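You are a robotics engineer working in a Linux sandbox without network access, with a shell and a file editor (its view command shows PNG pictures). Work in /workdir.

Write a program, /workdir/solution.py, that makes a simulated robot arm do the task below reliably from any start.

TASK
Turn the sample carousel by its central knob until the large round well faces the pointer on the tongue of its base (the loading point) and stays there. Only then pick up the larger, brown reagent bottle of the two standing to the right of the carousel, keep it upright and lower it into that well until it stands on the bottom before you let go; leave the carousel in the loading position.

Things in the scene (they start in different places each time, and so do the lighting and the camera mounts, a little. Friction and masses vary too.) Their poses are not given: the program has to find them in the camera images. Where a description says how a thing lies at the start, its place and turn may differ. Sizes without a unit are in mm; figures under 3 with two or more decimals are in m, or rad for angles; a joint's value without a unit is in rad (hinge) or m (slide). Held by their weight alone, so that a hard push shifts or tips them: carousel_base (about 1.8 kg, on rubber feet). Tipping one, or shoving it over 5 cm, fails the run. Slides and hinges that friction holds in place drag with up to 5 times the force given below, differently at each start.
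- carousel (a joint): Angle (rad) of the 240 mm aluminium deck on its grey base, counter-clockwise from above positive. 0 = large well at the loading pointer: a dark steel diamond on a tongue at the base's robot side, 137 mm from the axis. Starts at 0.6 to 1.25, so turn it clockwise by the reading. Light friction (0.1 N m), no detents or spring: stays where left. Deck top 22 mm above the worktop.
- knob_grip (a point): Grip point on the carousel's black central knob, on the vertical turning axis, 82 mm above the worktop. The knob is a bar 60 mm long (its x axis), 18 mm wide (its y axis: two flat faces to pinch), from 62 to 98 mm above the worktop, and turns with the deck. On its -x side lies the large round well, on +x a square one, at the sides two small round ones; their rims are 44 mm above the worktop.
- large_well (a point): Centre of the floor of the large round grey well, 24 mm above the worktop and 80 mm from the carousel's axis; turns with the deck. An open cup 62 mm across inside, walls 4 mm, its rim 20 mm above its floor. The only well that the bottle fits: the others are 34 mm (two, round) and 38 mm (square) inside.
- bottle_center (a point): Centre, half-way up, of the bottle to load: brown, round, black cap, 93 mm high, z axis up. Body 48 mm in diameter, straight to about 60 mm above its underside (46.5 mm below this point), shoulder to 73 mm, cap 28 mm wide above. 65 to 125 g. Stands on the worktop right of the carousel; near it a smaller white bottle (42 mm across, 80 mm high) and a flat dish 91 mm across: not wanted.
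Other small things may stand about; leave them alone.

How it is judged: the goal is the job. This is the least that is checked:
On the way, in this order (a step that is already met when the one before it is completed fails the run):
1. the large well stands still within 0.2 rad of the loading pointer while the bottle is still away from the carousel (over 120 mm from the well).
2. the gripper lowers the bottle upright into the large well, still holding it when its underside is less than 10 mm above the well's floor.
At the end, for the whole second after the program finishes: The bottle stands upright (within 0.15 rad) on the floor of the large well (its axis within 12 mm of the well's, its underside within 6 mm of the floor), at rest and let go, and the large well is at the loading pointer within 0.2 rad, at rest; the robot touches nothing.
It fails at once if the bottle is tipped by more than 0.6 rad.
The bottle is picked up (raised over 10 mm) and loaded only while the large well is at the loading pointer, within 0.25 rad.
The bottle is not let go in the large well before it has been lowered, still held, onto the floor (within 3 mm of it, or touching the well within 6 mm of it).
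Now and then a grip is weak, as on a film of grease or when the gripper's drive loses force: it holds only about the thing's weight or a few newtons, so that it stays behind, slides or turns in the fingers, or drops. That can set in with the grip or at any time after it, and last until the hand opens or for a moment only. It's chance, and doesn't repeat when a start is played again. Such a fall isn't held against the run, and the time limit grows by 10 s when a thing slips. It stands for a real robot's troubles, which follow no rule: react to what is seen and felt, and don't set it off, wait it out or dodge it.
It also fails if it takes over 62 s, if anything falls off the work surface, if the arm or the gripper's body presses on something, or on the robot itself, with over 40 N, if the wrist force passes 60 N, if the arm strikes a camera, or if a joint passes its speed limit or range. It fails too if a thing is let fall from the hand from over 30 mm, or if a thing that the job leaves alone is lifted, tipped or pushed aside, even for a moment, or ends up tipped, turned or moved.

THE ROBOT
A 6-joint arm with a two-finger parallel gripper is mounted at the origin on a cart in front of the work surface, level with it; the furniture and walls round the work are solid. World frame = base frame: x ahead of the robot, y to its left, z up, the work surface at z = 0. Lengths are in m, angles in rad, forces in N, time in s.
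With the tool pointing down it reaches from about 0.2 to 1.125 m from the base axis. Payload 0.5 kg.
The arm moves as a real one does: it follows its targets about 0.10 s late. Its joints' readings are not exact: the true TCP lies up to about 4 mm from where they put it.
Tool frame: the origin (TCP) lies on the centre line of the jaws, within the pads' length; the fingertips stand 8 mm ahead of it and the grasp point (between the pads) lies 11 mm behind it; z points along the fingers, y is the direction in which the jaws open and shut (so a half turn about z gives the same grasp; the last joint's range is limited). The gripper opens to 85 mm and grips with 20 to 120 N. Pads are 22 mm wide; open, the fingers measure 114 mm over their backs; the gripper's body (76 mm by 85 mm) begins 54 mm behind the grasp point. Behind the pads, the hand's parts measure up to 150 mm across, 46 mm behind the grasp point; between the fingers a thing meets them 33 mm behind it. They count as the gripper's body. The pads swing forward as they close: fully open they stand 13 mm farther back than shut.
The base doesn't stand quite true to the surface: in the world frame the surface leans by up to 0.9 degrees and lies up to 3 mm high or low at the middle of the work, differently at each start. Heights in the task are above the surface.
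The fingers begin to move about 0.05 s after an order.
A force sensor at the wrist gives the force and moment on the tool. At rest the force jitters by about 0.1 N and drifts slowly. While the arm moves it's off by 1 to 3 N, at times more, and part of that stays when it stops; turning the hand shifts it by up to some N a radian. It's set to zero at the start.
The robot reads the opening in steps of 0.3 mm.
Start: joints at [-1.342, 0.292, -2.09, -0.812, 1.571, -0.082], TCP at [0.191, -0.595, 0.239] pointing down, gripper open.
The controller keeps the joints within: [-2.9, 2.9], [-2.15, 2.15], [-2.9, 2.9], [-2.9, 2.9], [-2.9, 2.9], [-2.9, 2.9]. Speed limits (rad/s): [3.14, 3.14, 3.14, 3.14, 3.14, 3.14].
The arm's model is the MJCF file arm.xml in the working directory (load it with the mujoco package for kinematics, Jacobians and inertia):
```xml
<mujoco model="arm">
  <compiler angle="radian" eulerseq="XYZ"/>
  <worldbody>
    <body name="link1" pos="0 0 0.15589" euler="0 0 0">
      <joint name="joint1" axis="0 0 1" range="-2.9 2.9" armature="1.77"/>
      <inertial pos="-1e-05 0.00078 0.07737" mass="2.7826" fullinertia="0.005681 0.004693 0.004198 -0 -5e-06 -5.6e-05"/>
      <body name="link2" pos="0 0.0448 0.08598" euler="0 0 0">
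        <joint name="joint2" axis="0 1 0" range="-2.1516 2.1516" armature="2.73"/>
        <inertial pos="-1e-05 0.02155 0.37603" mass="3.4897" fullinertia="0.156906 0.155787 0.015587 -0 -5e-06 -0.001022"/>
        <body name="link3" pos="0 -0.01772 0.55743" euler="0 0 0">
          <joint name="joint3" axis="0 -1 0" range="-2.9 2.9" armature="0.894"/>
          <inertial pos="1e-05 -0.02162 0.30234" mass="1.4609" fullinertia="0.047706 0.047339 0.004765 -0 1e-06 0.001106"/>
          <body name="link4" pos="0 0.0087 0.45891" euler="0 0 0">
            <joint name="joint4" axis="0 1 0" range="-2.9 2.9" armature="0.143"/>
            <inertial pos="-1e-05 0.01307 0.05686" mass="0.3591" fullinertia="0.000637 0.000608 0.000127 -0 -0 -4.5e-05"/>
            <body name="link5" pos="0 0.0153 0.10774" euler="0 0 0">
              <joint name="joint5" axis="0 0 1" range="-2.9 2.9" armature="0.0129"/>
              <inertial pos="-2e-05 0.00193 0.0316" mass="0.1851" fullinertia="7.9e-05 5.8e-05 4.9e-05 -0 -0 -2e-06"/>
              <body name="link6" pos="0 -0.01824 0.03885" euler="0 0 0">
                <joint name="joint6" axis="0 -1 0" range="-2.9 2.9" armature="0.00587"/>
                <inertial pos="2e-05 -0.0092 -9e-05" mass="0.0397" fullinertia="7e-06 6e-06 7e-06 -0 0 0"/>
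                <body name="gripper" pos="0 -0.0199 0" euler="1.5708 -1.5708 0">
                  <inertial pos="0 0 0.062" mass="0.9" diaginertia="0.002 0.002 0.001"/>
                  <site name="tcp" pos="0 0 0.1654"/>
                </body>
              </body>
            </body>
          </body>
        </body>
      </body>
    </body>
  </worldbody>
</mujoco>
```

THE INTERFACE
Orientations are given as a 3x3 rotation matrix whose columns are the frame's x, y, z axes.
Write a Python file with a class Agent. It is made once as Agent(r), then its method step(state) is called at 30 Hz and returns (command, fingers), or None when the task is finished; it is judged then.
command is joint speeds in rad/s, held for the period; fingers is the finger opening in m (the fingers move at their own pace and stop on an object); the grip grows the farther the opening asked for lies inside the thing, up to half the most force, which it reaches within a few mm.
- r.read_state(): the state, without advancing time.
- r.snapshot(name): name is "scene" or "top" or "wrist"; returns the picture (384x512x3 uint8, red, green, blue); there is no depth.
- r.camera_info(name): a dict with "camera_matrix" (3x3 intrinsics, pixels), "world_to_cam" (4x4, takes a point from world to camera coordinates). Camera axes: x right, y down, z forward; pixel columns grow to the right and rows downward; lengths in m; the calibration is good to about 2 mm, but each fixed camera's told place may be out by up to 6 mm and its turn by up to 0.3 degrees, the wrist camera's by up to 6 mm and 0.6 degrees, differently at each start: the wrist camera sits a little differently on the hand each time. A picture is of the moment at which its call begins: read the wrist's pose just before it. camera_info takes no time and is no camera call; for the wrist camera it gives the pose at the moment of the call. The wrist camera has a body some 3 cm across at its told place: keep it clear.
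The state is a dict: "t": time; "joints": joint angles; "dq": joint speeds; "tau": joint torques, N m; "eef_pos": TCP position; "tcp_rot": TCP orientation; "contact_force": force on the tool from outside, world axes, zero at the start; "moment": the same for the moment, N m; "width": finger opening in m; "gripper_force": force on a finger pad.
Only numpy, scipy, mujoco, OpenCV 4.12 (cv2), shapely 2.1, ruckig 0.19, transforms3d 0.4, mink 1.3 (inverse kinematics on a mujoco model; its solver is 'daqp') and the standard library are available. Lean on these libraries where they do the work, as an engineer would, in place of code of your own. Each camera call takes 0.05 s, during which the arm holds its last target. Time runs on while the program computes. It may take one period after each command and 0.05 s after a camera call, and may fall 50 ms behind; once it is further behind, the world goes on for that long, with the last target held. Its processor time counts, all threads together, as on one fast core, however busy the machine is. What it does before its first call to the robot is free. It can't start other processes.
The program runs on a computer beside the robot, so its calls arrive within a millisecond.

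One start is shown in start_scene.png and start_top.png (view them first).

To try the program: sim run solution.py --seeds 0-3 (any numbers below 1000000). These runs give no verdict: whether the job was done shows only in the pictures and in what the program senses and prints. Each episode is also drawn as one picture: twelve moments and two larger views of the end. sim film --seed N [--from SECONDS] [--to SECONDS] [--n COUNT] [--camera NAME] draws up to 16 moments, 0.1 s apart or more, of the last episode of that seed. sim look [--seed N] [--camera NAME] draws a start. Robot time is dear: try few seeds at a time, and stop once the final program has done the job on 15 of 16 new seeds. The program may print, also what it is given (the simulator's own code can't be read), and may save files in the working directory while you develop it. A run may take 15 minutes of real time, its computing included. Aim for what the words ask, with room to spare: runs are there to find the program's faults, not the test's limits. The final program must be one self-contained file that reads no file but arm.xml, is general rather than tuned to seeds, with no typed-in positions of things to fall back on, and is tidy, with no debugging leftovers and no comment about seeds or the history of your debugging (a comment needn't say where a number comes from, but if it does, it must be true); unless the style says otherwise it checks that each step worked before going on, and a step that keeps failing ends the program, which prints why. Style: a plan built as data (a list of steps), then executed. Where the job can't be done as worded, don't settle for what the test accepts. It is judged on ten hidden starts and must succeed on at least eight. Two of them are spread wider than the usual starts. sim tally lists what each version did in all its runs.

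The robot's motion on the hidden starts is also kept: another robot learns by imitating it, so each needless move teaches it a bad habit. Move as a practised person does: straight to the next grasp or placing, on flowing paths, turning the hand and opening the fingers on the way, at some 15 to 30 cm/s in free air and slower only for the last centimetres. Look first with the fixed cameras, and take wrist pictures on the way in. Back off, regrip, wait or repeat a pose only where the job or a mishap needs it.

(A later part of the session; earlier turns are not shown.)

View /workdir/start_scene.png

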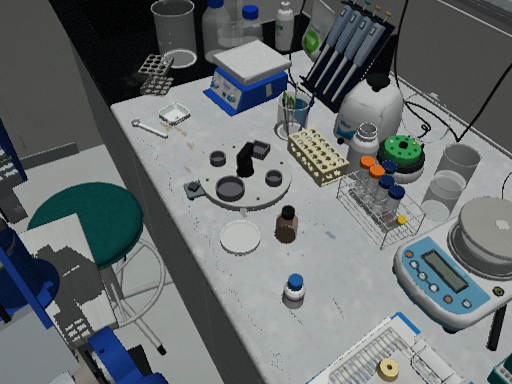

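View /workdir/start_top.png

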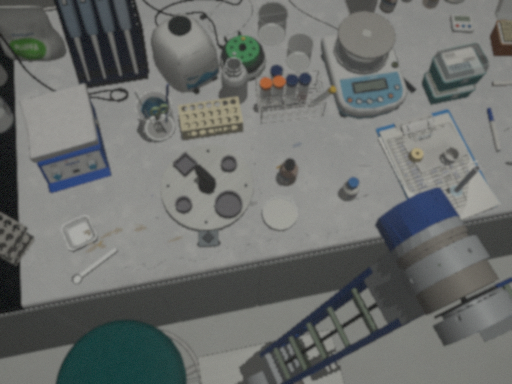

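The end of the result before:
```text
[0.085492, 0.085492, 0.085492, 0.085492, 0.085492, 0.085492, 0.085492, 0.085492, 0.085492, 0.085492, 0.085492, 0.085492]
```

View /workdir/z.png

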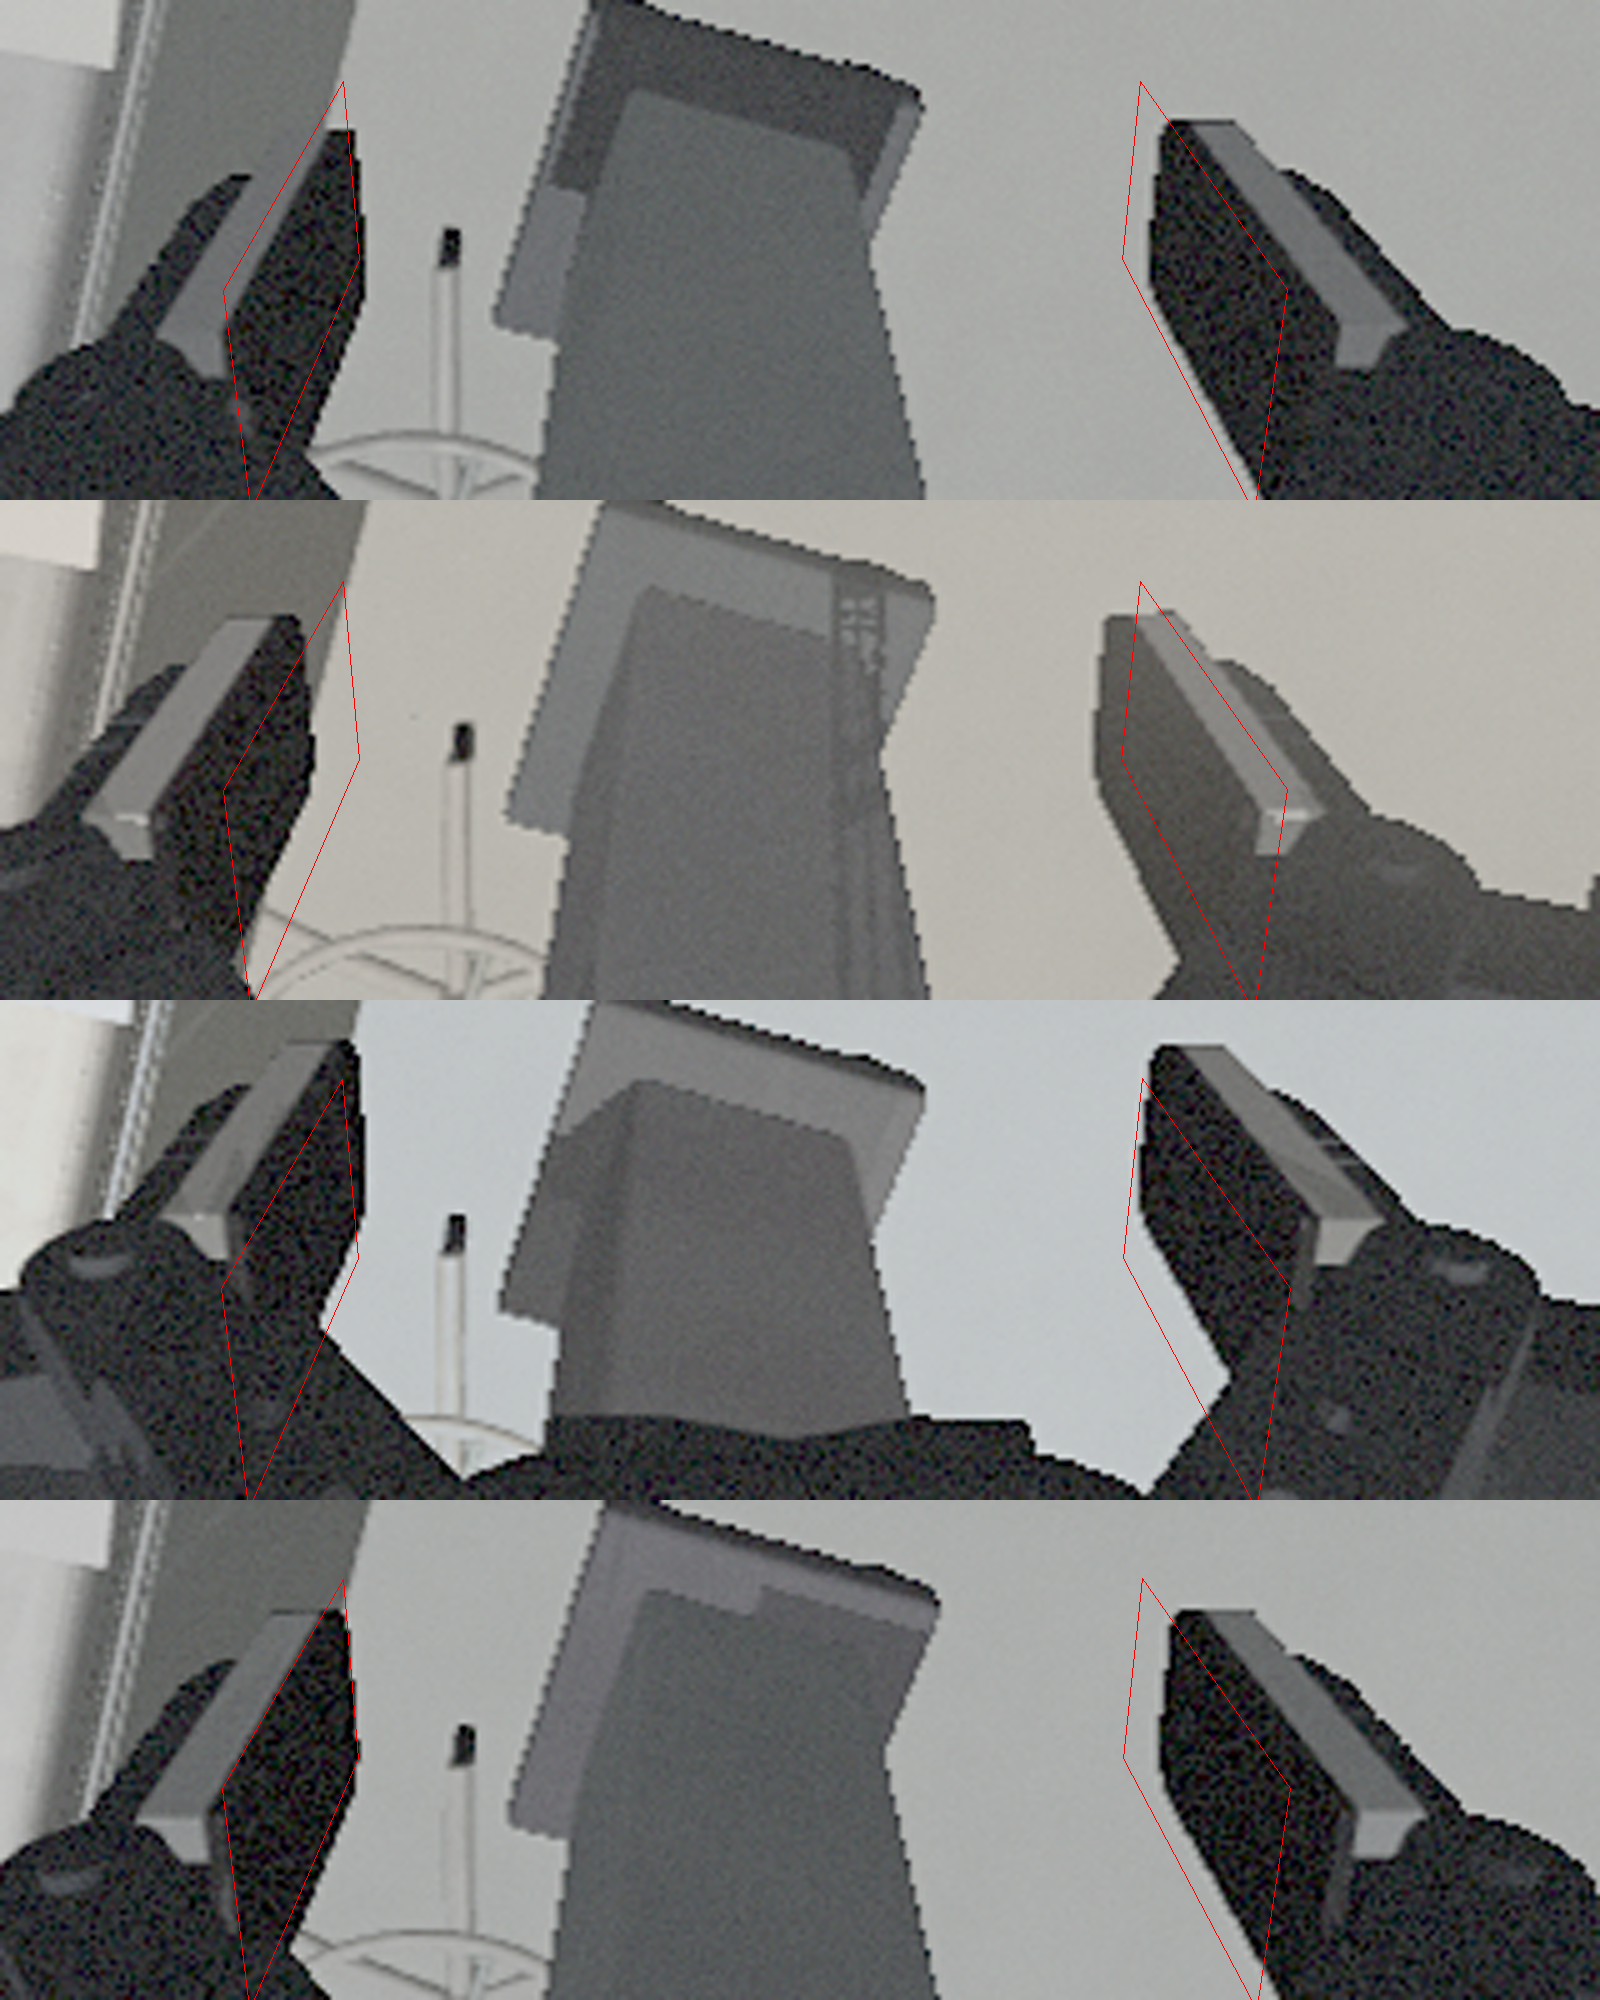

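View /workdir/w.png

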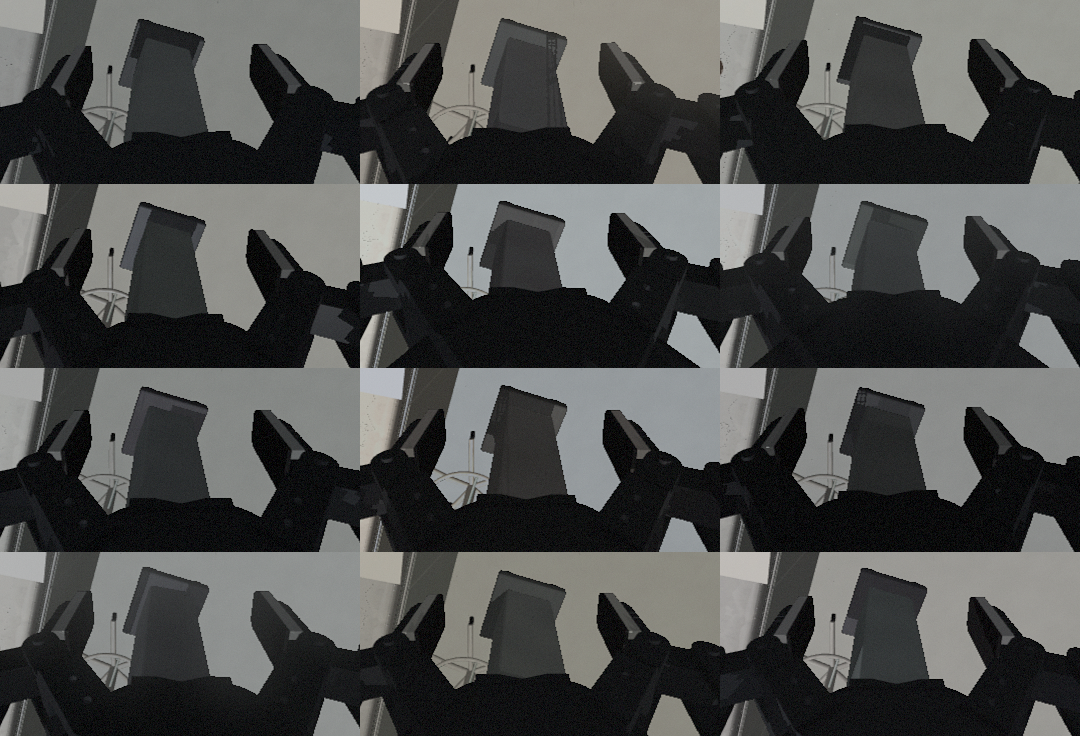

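```bash
cd /workdir; cat > vis.py <<'E'
"""Turn the sample carousel to its loading point and load the brown bottle into the large well."""
from dataclasses import dataclass

import cv2
import mujoco
import numpy as np
from ruckig import InputParameter, Ruckig, Trajectory

cv2.setNumThreads(1)

DT = 1 / 30

# ---------------------------------------------------------------- shapes of the things (m)

DECK_TOP, RIM_TOP, WELL_FLOOR = 0.022, 0.044, 0.024
WELL_RADIUS_ON_DECK, POINTER_RADIUS = 0.080, 0.137
KNOB_TOP, KNOB_WIDTH = 0.098, 0.018
BOTTLE_TOP, BOTTLE_WIDTH = 0.093, 0.048


def rot_z(angle):
    c, s = np.cos(angle), np.sin(angle)
    return np.array([[c, -s, 0], [s, c, 0], [0, 0, 1]])


def wrap(angle):
    return (angle + np.pi) % (2 * np.pi) - np.pi


def ring(radius, z, x=0.0, y=0.0, n=32):
    a = np.arange(n) * 2 * np.pi / n
    return np.c_[x + radius * np.cos(a), y + radius * np.sin(a), np.full(n, z)]


def cylinder(radius, z0, z1, x=0.0, y=0.0):
    return np.vstack([ring(radius, z0, x, y), ring(radius, z1, x, y)])


def box(xs, ys, zs):
    return np.array([[x, y, z] for x in xs for y in ys for z in zs])


def placed(points, pose):
    """Points of a thing's own frame in the world; a pose is (x, y, z, yaw)."""
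    return points @ rot_z(pose[3]).T + pose[:3]


# A model is a list of convex parts, each darker than what lies round it.
CAROUSEL = [
    cylinder(0.035, DECK_TOP, RIM_TOP, x=-0.080),
    cylinder(0.020, DECK_TOP, RIM_TOP, y=0.080),
    cylinder(0.020, DECK_TOP, RIM_TOP, y=-0.080),
    box((0.058, 0.102), (-0.022, 0.022), (DECK_TOP, RIM_TOP)),
    box((-0.030, 0.030), (-0.009, 0.009), (0.062, KNOB_TOP)),
    cylinder(0.018, DECK_TOP, 0.062),
]
BOTTLE = [
    cylinder(0.014, 0.073, BOTTLE_TOP),
    np.vstack([cylinder(0.024, 0.0, 0.060), ring(0.014, 0.073)]),
]


# ---------------------------------------------------------------- pictures

class View:
    """A picture with its projection; `hidden` lists convex world shapes that block the sight."""

    def __init__(self, image, intrinsics, world_to_cam, hidden=()):
        self.image = image
        self.projection = intrinsics @ world_to_cam[:3]
        self.hidden = list(hidden)
        self.grey = cv2.cvtColor(image, cv2.COLOR_RGB2GRAY).astype(np.float32)

    def project(self, points):
        p = points @ self.projection[:, :3].T + self.projection[:, 3]
        return p[..., :2] / np.maximum(p[..., 2:], 1e-3)

    def sample(self, pixels, layer=None):
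        layer = self.grey if layer is None else layer
        return cv2.remap(layer, pixels.astype(np.float32), None, cv2.INTER_LINEAR,
                         borderMode=cv2.BORDER_REPLICATE)

    def in_frame(self, pixels, margin):
        size = np.array(self.grey.shape[::-1])
        return np.all((pixels >= margin) & (pixels <= size - 1 - margin), axis=-1)

    def log_colour(self):
        return np.log(cv2.GaussianBlur(self.image.astype(np.float32), (0, 0), 0.8) + 8)


class Grid:
    """Candidate places on the worktop, within the arm's reach."""
    STEP = 0.004
    xs = np.arange(0.20, 0.90, STEP)
    ys = np.arange(-0.70, 0.55, STEP)

    @classmethod
    def flatten(cls, view, layer, z):
        """The layer as it shows on the level plane at height z; NaN outside the picture."""
        plane = np.array([[0, cls.STEP, cls.xs[0]], [cls.STEP, 0, cls.ys[0]], [0, 0, z], [0, 0, 1]])
        return cv2.warpPerspective(layer, view.projection @ plane, (len(cls.ys), len(cls.xs)),
                                   flags=cv2.INTER_LINEAR | cv2.WARP_INVERSE_MAP, borderValue=[np.nan] * 4)

    @classmethod
    def peaks(cls, score, count):
        """The highest local maxima, as (score, x, y)."""
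        score = np.nan_to_num(score, nan=-9).astype(np.float32)
        i, j = np.nonzero((score == cv2.dilate(score, np.ones((9, 9)))) & (score > 0))
        best = np.argsort(-score[i, j])[:count]
        return [(score[i[k], j[k]], cls.xs[i[k]], cls.ys[j[k]]) for k in best]


def shade(view):
    """How much darker than its wider surroundings each pixel is, as a log ratio."""
    small = cv2.resize(view.grey, None, fx=0.25, fy=0.25, interpolation=cv2.INTER_AREA).astype(np.uint8)
    around = cv2.resize(cv2.medianBlur(small, 25), view.grey.shape[::-1]).astype(np.float32)
    return np.log(around + 8) - np.log(cv2.GaussianBlur(view.grey, (0, 0), 0.8) + 8)


def hull(view, points):
    """Outline of a convex shape: corner indices, corner pixels and outward normals of the sides."""
    pixels = view.project(points)
    order = cv2.convexHull(pixels.astype(np.float32), returnPoints=False)[:, 0]
    corners = pixels[order]
    sides = np.roll(corners, -1, axis=0) - corners
    lengths = np.linalg.norm(sides, axis=1) + 1e-9
    return order, corners, np.c_[sides[:, 1], -sides[:, 0]] / lengths[:, None], lengths


def covered(outline, pixels, margin):
    _, corners, normals, _ = outline
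    return (pixels @ normals.T - np.sum(corners * normals, axis=1)).max(axis=1) < margin


def outline_points(view, model, pose, stacked):
    """Points (own frame) on the parts' visible outlines, with their outward normals in the picture.

    In a `stacked` model each part lies in front of the later ones and is darker than they are."""
    outlines = [hull(view, placed(part, pose)) for part in model]
    blockers = [hull(view, shape) for shape in view.hidden]
    points, normals = [], []
    for k, (part, (order, _, side_normals, lengths)) in enumerate(zip(model, outlines)):
        ends = np.cumsum(lengths)
        along = np.arange(1.5, ends[-1], max(3.0, ends[-1] / 70))
        side = np.searchsorted(ends, along)
        share = ((ends[side] - along) / lengths[side])[:, None]
        p = share * part[order[side]] + (1 - share) * part[np.roll(order, -1)[side]]
        pixels = view.project(placed(p, pose))
        keep = view.in_frame(pixels, 4)
        for other in outlines[:k] + ([] if stacked else outlines[k + 1:]) + blockers:
            keep &= ~covered(other, pixels, 2.5)
        points.append(p[keep])
        normals.append(side_normals[side][keep])
    return np.vstack(points), np.vstack(normals)


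def find_edges(view, pixels, normals, reach):
    """Search along each normal for the clearest step from dark to light: (edge pixels, found)."""
    offsets = np.arange(-reach - 1.5, reach + 1.6, 0.5)
    line = pixels[:, None] + offsets[None, :, None] * normals[:, None]
    sideways = normals[:, None, ::-1] * [1, -1]
    profile = sum(view.sample(line + s * sideways) for s in (-1, 0, 1)) / 3
    step = profile[:, 4:] - profile[:, :-4]
    contrast = step / (profile[:, 4:] + profile[:, :-4] + 16)
    offsets = offsets[2:-2]
    crest = (step[:, 1:-1] >= step[:, :-2]) & (step[:, 1:-1] > step[:, 2:])
    merit = contrast[:, 1:-1] * crest * np.exp(-0.5 * (offsets[1:-1] / reach) ** 2)
    rows, best = np.arange(len(pixels)), merit.argmax(axis=1) + 1
    a, b, c = (step[rows, best + k] for k in (-1, 0, 1))
    offset = offsets[best] + 0.25 * (a - c) / np.minimum(a - 2 * b + c, -1e-6)
    return pixels + offset[:, None] * normals, merit.max(axis=1) > 0.04


@dataclass
class Edges:
    """Model points matched with edges in one view."""
    view: View
    points: np.ndarray
    normals: np.ndarray
    pixels: np.ndarray

    def misses(self, pose):
        return np.sum((self.view.project(placed(self.points, pose)) - self.pixels) * self.normals, axis=1)


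def solve_pose(matches, pose, prior, spread, scale):
    """Robust Gauss-Newton fit of a pose to matched edges, held loosely to a prior."""
    def misses(p):
        return np.concatenate([m.misses(p) for m in matches])

    hold = np.diag(np.asarray(spread) ** -2.0) * 10
    miss = misses(pose)
    jacobian = np.column_stack([(misses(pose + d) - miss) / 1e-4 for d in 1e-4 * np.eye(4)])
    move = np.zeros(4)
    for _ in range(5):
        weighted = jacobian.T / (1 + ((miss + jacobian @ move) / scale) ** 2) ** 2
        move = -np.linalg.solve(weighted @ jacobian + hold, weighted @ miss + hold @ (pose - prior))
    return pose + move


@dataclass
class Fit:
    pose: np.ndarray
    support: float      # share of the visible outline that lies on an edge
    edges: Edges


def fit_outline(view, outline, prior, spread, reaches, earlier=()):
    """Move a model's outline, given by outline(pose), onto the picture's edges, coarse to fine."""
    pose = prior
    for reach in reaches:
        points, normals = outline(pose)
        if len(points) < 12:
            return Fit(prior, 0.0, None)
        pixels, found = find_edges(view, view.project(placed(points, pose)), normals, reach)
        edges = Edges(view, points[found], normals[found], pixels[found])
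        pose = solve_pose([edges, *earlier], pose, prior, spread, max(1.0, 0.6 * reach))
    return Fit(pose, np.sum(np.abs(edges.misses(pose)) < 1.2) / len(points), edges)


def fit_carousel(view, prior, spread, reaches):
    return fit_outline(view, lambda p: outline_points(view, CAROUSEL, p, False), prior, spread, reaches)


def fit_bottle(view, prior, spread, reaches, earlier=()):
    return fit_outline(view, lambda p: outline_points(view, BOTTLE, p, True), prior, spread, reaches, earlier)


def search_carousel(views):
    """Rough pose: a black column in every view, with four dark wells round it on a light deck."""
    shades = [shade(v) for v in views]
    column = np.min([Grid.flatten(v, s, z) for v, s in zip(views, shades) for z in (0.04, 0.06, 0.08)], axis=0)
    wells = [ring(r, 0.036, x, y, 8) for r, x, y in
             ((0.032, -0.08, 0), (0.017, 0, 0.08), (0.017, 0, -0.08), (0.020, 0.08, 0))]
    deck = np.vstack([placed(np.array([[r, 0, DECK_TOP] for r in (0.085, 0.11)]), [0, 0, 0, a])
                      for a in np.pi / 4 + np.arange(4) * np.pi / 2])
    pattern = np.vstack(wells + [deck])
    yaws = np.arange(-np.pi, np.pi, 0.09)
    turned = np.array([pattern @ rot_z(a).T for a in yaws])
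    shifts = box((-0.008, 0, 0.008), (-0.008, 0, 0.008), (0,))
    best_score, best_pose = 0.0, None
    for _, x, y in Grid.peaks(column, 14):
        points = (turned[None] + (shifts + [x, y, 0])[:, None, None]).reshape(-1, len(pattern), 3)
        dark = np.mean([np.minimum(v.sample(v.project(points), s), 0.9) for v, s in zip(views, shades)], axis=0)
        dark = dark.reshape(len(points), 5, 8).mean(axis=2)
        score = (dark[:, :4].min(axis=1) + dark[:, :4].mean(axis=1)) / 2 - dark[:, 4]
        k = score.argmax()
        if score[k] > best_score:
            best_score = score[k]
            best_pose = np.r_[shifts[k // len(yaws)] + [x, y, 0], yaws[k % len(yaws)]]
    return best_pose, best_score


def pointer_yaw(sightings):
    """The deck yaw that puts the large well at the pointer, from (view, carousel pose) pairs."""
    diamond = np.vstack([ring(0.005, 0.019, -POINTER_RADIUS, n=8), [[-POINTER_RADIUS, 0, 0.019]]])
    tongue = box((-0.135, -0.145, -0.152), (-0.017, 0.017), (0.010,))
    beside = box((-0.140, -0.155), (-0.042, 0.042), (0.0,))
    pattern = np.vstack([diamond, tongue, beside])
    weights = np.r_[np.full(9, 1 / 9), np.full(6, 0.3 / 6), np.full(4, -0.5 / 4)]
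    yaws = np.arange(-1.3, 1.3, 0.01)
    turned = np.array([pattern @ rot_z(a).T for a in yaws])
    score = np.mean([v.sample(v.project(turned + pose[:3]), shade(v)) @ weights for v, pose in sightings], axis=0)
    return yaws[score.argmax()], score.max()


def search_bottle(views, z=0.0):
    """Rough place of the brown bottle: a black cap on a brown shoulder. Returns (score, x, y) or None."""
    scores = []
    for view in views:
        colour = view.log_colour()
        red = colour[..., 0] - (colour[..., 1] + colour[..., 2]) / 2
        red -= np.median(red[::4, ::4])
        dark = shade(view)
        yellow = np.abs(colour[..., 1] - colour[..., 2] - np.median((colour[..., 1] - colour[..., 2])[::4, ::4]))
        brown = np.minimum(np.minimum(red * 4, dark * 3), 4 * red - 2.5 * yellow + 0.2)
        brown = cv2.blur(np.clip(brown, 0, 1), (5, 5))
        cap = cv2.blur(np.clip(dark - np.maximum(red, 0), 0, 2), (5, 5))
        body = np.max([Grid.flatten(view, brown, z + h) for h in (0.02, 0.035, 0.05)], axis=0)
        scores.append(np.nan_to_num(np.clip(Grid.flatten(view, cap, z + 0.085), 0, None) * body))
    found = Grid.peaks(np.sum(scores, axis=0), 3)
    return found


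def pad_outline(view, width):
    """Edges of the open finger pads that face the wrist camera (tool frame), with their normals."""
    points, normals = [], []
    t = np.linspace(0.1, 0.9, 14)[:, None]
    for y in (-width / 2, width / 2):
        corners = np.array([[-0.011, y, -0.025], [-0.011, y, -0.005], [0.011, y, -0.005], [0.011, y, -0.040]])
        centre = view.project(corners.mean(axis=0))
        for a, b in zip(corners, corners[1:]):
            start, end = view.project(np.array([a, b]))
            normal = (end - start)[::-1] * [1, -1] / np.linalg.norm(end - start)
            points.append(a + t * (b - a))
            normals.append(np.tile(normal * np.sign(normal @ (start - centre)), (len(t), 1)))
    return np.vstack(points), np.vstack(normals)
E
cat > t1.py <<'E'
import pickle,glob,time
from vis import *
np.set_printoptions(precision=4,suppress=True,linewidth=200)
D=[pickle.load(open(f,'rb')) for f in sorted(glob.glob('data/cap_*.pkl'))]
out=[];wo=[]
for i,d in enumerate(D):
    t=time.process_time()
    V=[View(d[n][0],d[n][1]['camera_matrix'],d[n][1]['world_to_cam']) for n in ('scene','top')]
    p,s=search_carousel(V);t1=time.process_time()
    F=[fit_carousel(v,p,[.02,.02,.002,.2],(5,3,2)) for v in V]
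    py=[pointer_yaw([(v,f.pose)]) for v,f in zip(V,F)];t2=time.process_time()
    b=search_bottle(V);t3=time.process_time()
    print(i,p,round(s,2),[(f.pose,round(f.support,2)) for f in F],np.array(py).ravel())
    print('     ',np.array(b).ravel(),np.array([t1-t,t2-t1,t3-t2]))
    st=d['st'];T=np.eye(4);T[:3,:3]=st['tcp_rot'];T[:3,3]=st['eef_pos']
    ci=d['wrist'][1];w=View(d['wrist'][0],ci['camera_matrix'],ci['world_to_cam']@T)
    f=fit_outline(w,lambda p:pad_outline(w,st['width']),np.zeros(4),[.01,.01,.01,.01],(16,10,5,3,2))
    print('      pads',f.pose,f.support,np.std(f.edges.misses(f.pose)))
    im=cv2.resize(w.image[220:320,150:400,::-1],None,fx=2,fy=2)*2
    for q in w.project(placed(f.edges.points,f.pose)): cv2.circle(im,tuple(((q-[150,220]+.5)*2).astype(int)),0,(0,0,255))
    wo.append(im)
    im=cv2.resize(V[0].image[100:384,130:380,::-1],None,fx=2,fy=2)
    pts=np.vstack([placed(F[0].edges.points,F[0].pose),placed(np.array([[-.137,0,.02]]),[*F[0].pose[:3],py[0][0]]),[[*b[0][1:],.085]]])
    for q in V[0].project(pts): cv2.circle(im,tuple(((q-[130,100]+.5)*2).astype(int)),1,(0,0,255))
    out.append(im)
cv2.imwrite('z.png',np.vstack([np.hstack(out[i:i+4]) for i in range(0,12,4)]))
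cv2.imwrite('w.png',np.vstack([np.hstack(wo[i:i+3]) for i in range(0,12,3)]))
E
python t1.py
```

View /workdir/z.png

View /workdir/w.png

```text
0 [0.524  0.128  0.     0.8184] 0.73 [(array([0.5228, 0.1299, 0.0002, 0.7794]), np.float64(0.93)), (array([ 0.5245,  0.1217, -0.    ,  0.7877]), np.float64(0.93))] [-0.27    1.1682 -0.32    0.7796]
      [ 1.9132  0.548  -0.132   1.0068  0.844  -0.104   0.6843  0.828  -0.172 ] [0.0476 0.0311 0.0321]
      pads [ 0.0001  0.0017 -0.0027  0.0004] 0.7857142857142857 0.7336006309836548
1 [0.536  0.184  0.     1.1784] 0.5 [(array([0.544 , 0.1853, 0.    , 1.1131]), np.float64(0.94)), (array([ 0.5354,  0.1927, -0.0001,  1.1132]), np.float64(0.95))] [0.39   1.2641 0.29   0.8133]
      [ 2.8068  0.472  -0.036   1.4033  0.84   -0.116   0.7417  0.78   -0.228 ] [0.0429 0.0251 0.0234]
      pads [ 0.001  -0.0041 -0.0019  0.    ] 0.6547619047619048 0.7557409525525407
2 [ 0.52    0.152   0.     -2.4216] 0.4 [(array([ 0.5301,  0.1564,  0.    , -2.4116]), np.float64(0.57)), (array([ 0.5306,  0.1577,  0.    , -2.4197]), np.float64(0.49))] [0.15   1.5651 0.08   0.8006]
      [ 2.9497  0.408  -0.356   1.2416  0.84   -0.108   0.6849  0.824  -0.176 ] [0.0432 0.0253 0.0228]
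      pads [ 0.0037  0.     -0.0036  0.    ] 0.6428571428571429 0.8128937568826444
3 [0.568  0.172  0.     0.7284] 0.75 [(array([0.5665, 0.1787, 0.    , 0.7083]), np.float64(0.87)), (array([0.5739, 0.1724, 0.    , 0.7084]), np.float64(0.81))] [-0.19    1.6938 -0.24    0.9643]
      [ 2.9914  0.58   -0.24    1.2308  0.836  -0.104   0.6847  0.78   -0.224 ] [0.0417 0.0242 0.0244]
      pads [-0.0021  0.0008 -0.     -0.0003] 0.6547619047619048 0.766420696528332
4 [0.528  0.064  0.     0.4584] 0.6 [(array([ 0.5348,  0.0613, -0.0001,  0.4836]), np.float64(0.96)), (array([ 0.5304,  0.0618, -0.0001,  0.4783]), np.float64(0.94))] [-0.07    1.7444 -0.17    0.9208]
      [ 3.3399  0.516  -0.212   1.5286  0.84   -0.108   0.8135  0.78   -0.228 ] [0.0428 0.0248 0.0234]
      pads [ 0.0064  0.0013  0.0018 -0.    ] 0.8095238095238095 0.5821956114978843
5 [0.54   0.044  0.     0.7284] 0.69 [(array([0.5472, 0.048 , 0.    , 0.696 ]), np.float64(0.96)), (array([ 0.5421,  0.0449, -0.0001,  0.6957]), np.float64(0.9))] [-0.22    1.2677 -0.28    0.8792]
      [ 2.3043  0.624  -0.208   1.047   0.836  -0.112   0.6794  0.816  -0.168 ] [0.042  0.0249 0.0235]
      pads [ 0.0039 -0.0001  0.004   0.0004] 0.7142857142857143 0.6816645030556832
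6 [0.52   0.068  0.     1.1784] 0.62 [(array([0.5224, 0.0778, 0.0001, 1.1515]), np.float64(0.91)), (array([ 0.5199,  0.0705, -0.    ,  1.1556]), np.float64(0.96))] [-0.02    1.4866 -0.07    0.6217]
      [ 1.5322  0.572  -0.22    1.0018  0.844  -0.112   0.5611  0.788  -0.224 ] [0.0444 0.026  0.0243]
      pads [ 0.0028  0.0016 -0.0049  0.0001] 0.6785714285714286 0.7564372624509923
7 [0.524  0.132  0.     1.3584] 0.62 [(array([0.5287, 0.14  , 0.    , 1.3726]), np.float64(0.95)), (array([ 0.5224,  0.1393, -0.0001,  1.3623]), np.float64(0.94))] [0.27   1.3266 0.18   0.8924]
      [ 2.4808  0.572  -0.336   1.0139  0.844  -0.108   0.832   0.824  -0.172 ] [0.0437 0.0255 0.0463]
      pads [ 0.0014 -0.0021 -0.0024  0.0002] 0.6547619047619048 0.7365144044784869
8 [ 0.56    0.156   0.     -2.5116] 0.5 [(array([ 0.5698,  0.1591,  0.0001, -2.5415]), np.float64(0.57)), (array([ 0.5695,  0.1558,  0.0001, -2.4829]), np.float64(0.37))] [-0.12    1.3906 -0.19    0.9156]
      [ 2.624   0.472  -0.216   0.7147  0.828  -0.172   0.6572  0.844  -0.108 ] [0.0464 0.0244 0.0257]
      pads [ 0.0027 -0.0018 -0.002   0.0007] 0.7261904761904762 0.758250267909485
9 [0.512  0.136  0.     1.2684] 0.64 [(array([0.5115, 0.1433, 0.0001, 1.2604]), np.float64(0.92)), (array([ 0.5189,  0.1391, -0.0001,  1.2573]), np.float64(0.95))] [0.27   1.4821 0.16   0.7133]
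      [ 2.4492  0.624  -0.036   1.3572  0.836  -0.104   0.7657  0.784  -0.224 ] [0.0427 0.0257 0.0258]
      pads [ 0.0033  0.0022 -0.0026  0.0007] 0.6904761904761905 0.7694408806202908
10 [0.54   0.028  0.     0.7284] 0.44 [(array([0.5508, 0.0306, 0.0001, 0.6779]), np.float64(0.96)), (array([ 0.5443,  0.025 , -0.0001,  0.6816]), np.float64(0.96))] [-0.18    0.9424 -0.26    0.6726]
      [ 1.5216  0.46   -0.184   0.9813  0.848  -0.1     0.6595  0.824  -0.168 ] [0.0427 0.0244 0.024 ]
      pads [-0.0007 -0.004   0.0022 -0.    ] 0.7976190476190477 0.665530288122331
11 [0.504  0.016  0.     0.3684] 0.68 [(array([ 0.5121,  0.0189, -0.0001,  0.3689]), np.float64(0.94)), (array([ 0.5096,  0.0244, -0.0001,  0.3721]), np.float64(0.96))] [-0.24    1.3548 -0.29    0.651 ]
      [ 2.4138  0.508  -0.192   1.3054  0.832  -0.112   0.6243  0.776  -0.232 ] [0.0425 0.0243 0.0215]
      pads [-0.002   0.0017  0.0008 -0.0003] 0.6547619047619048 0.7937638238807507
```

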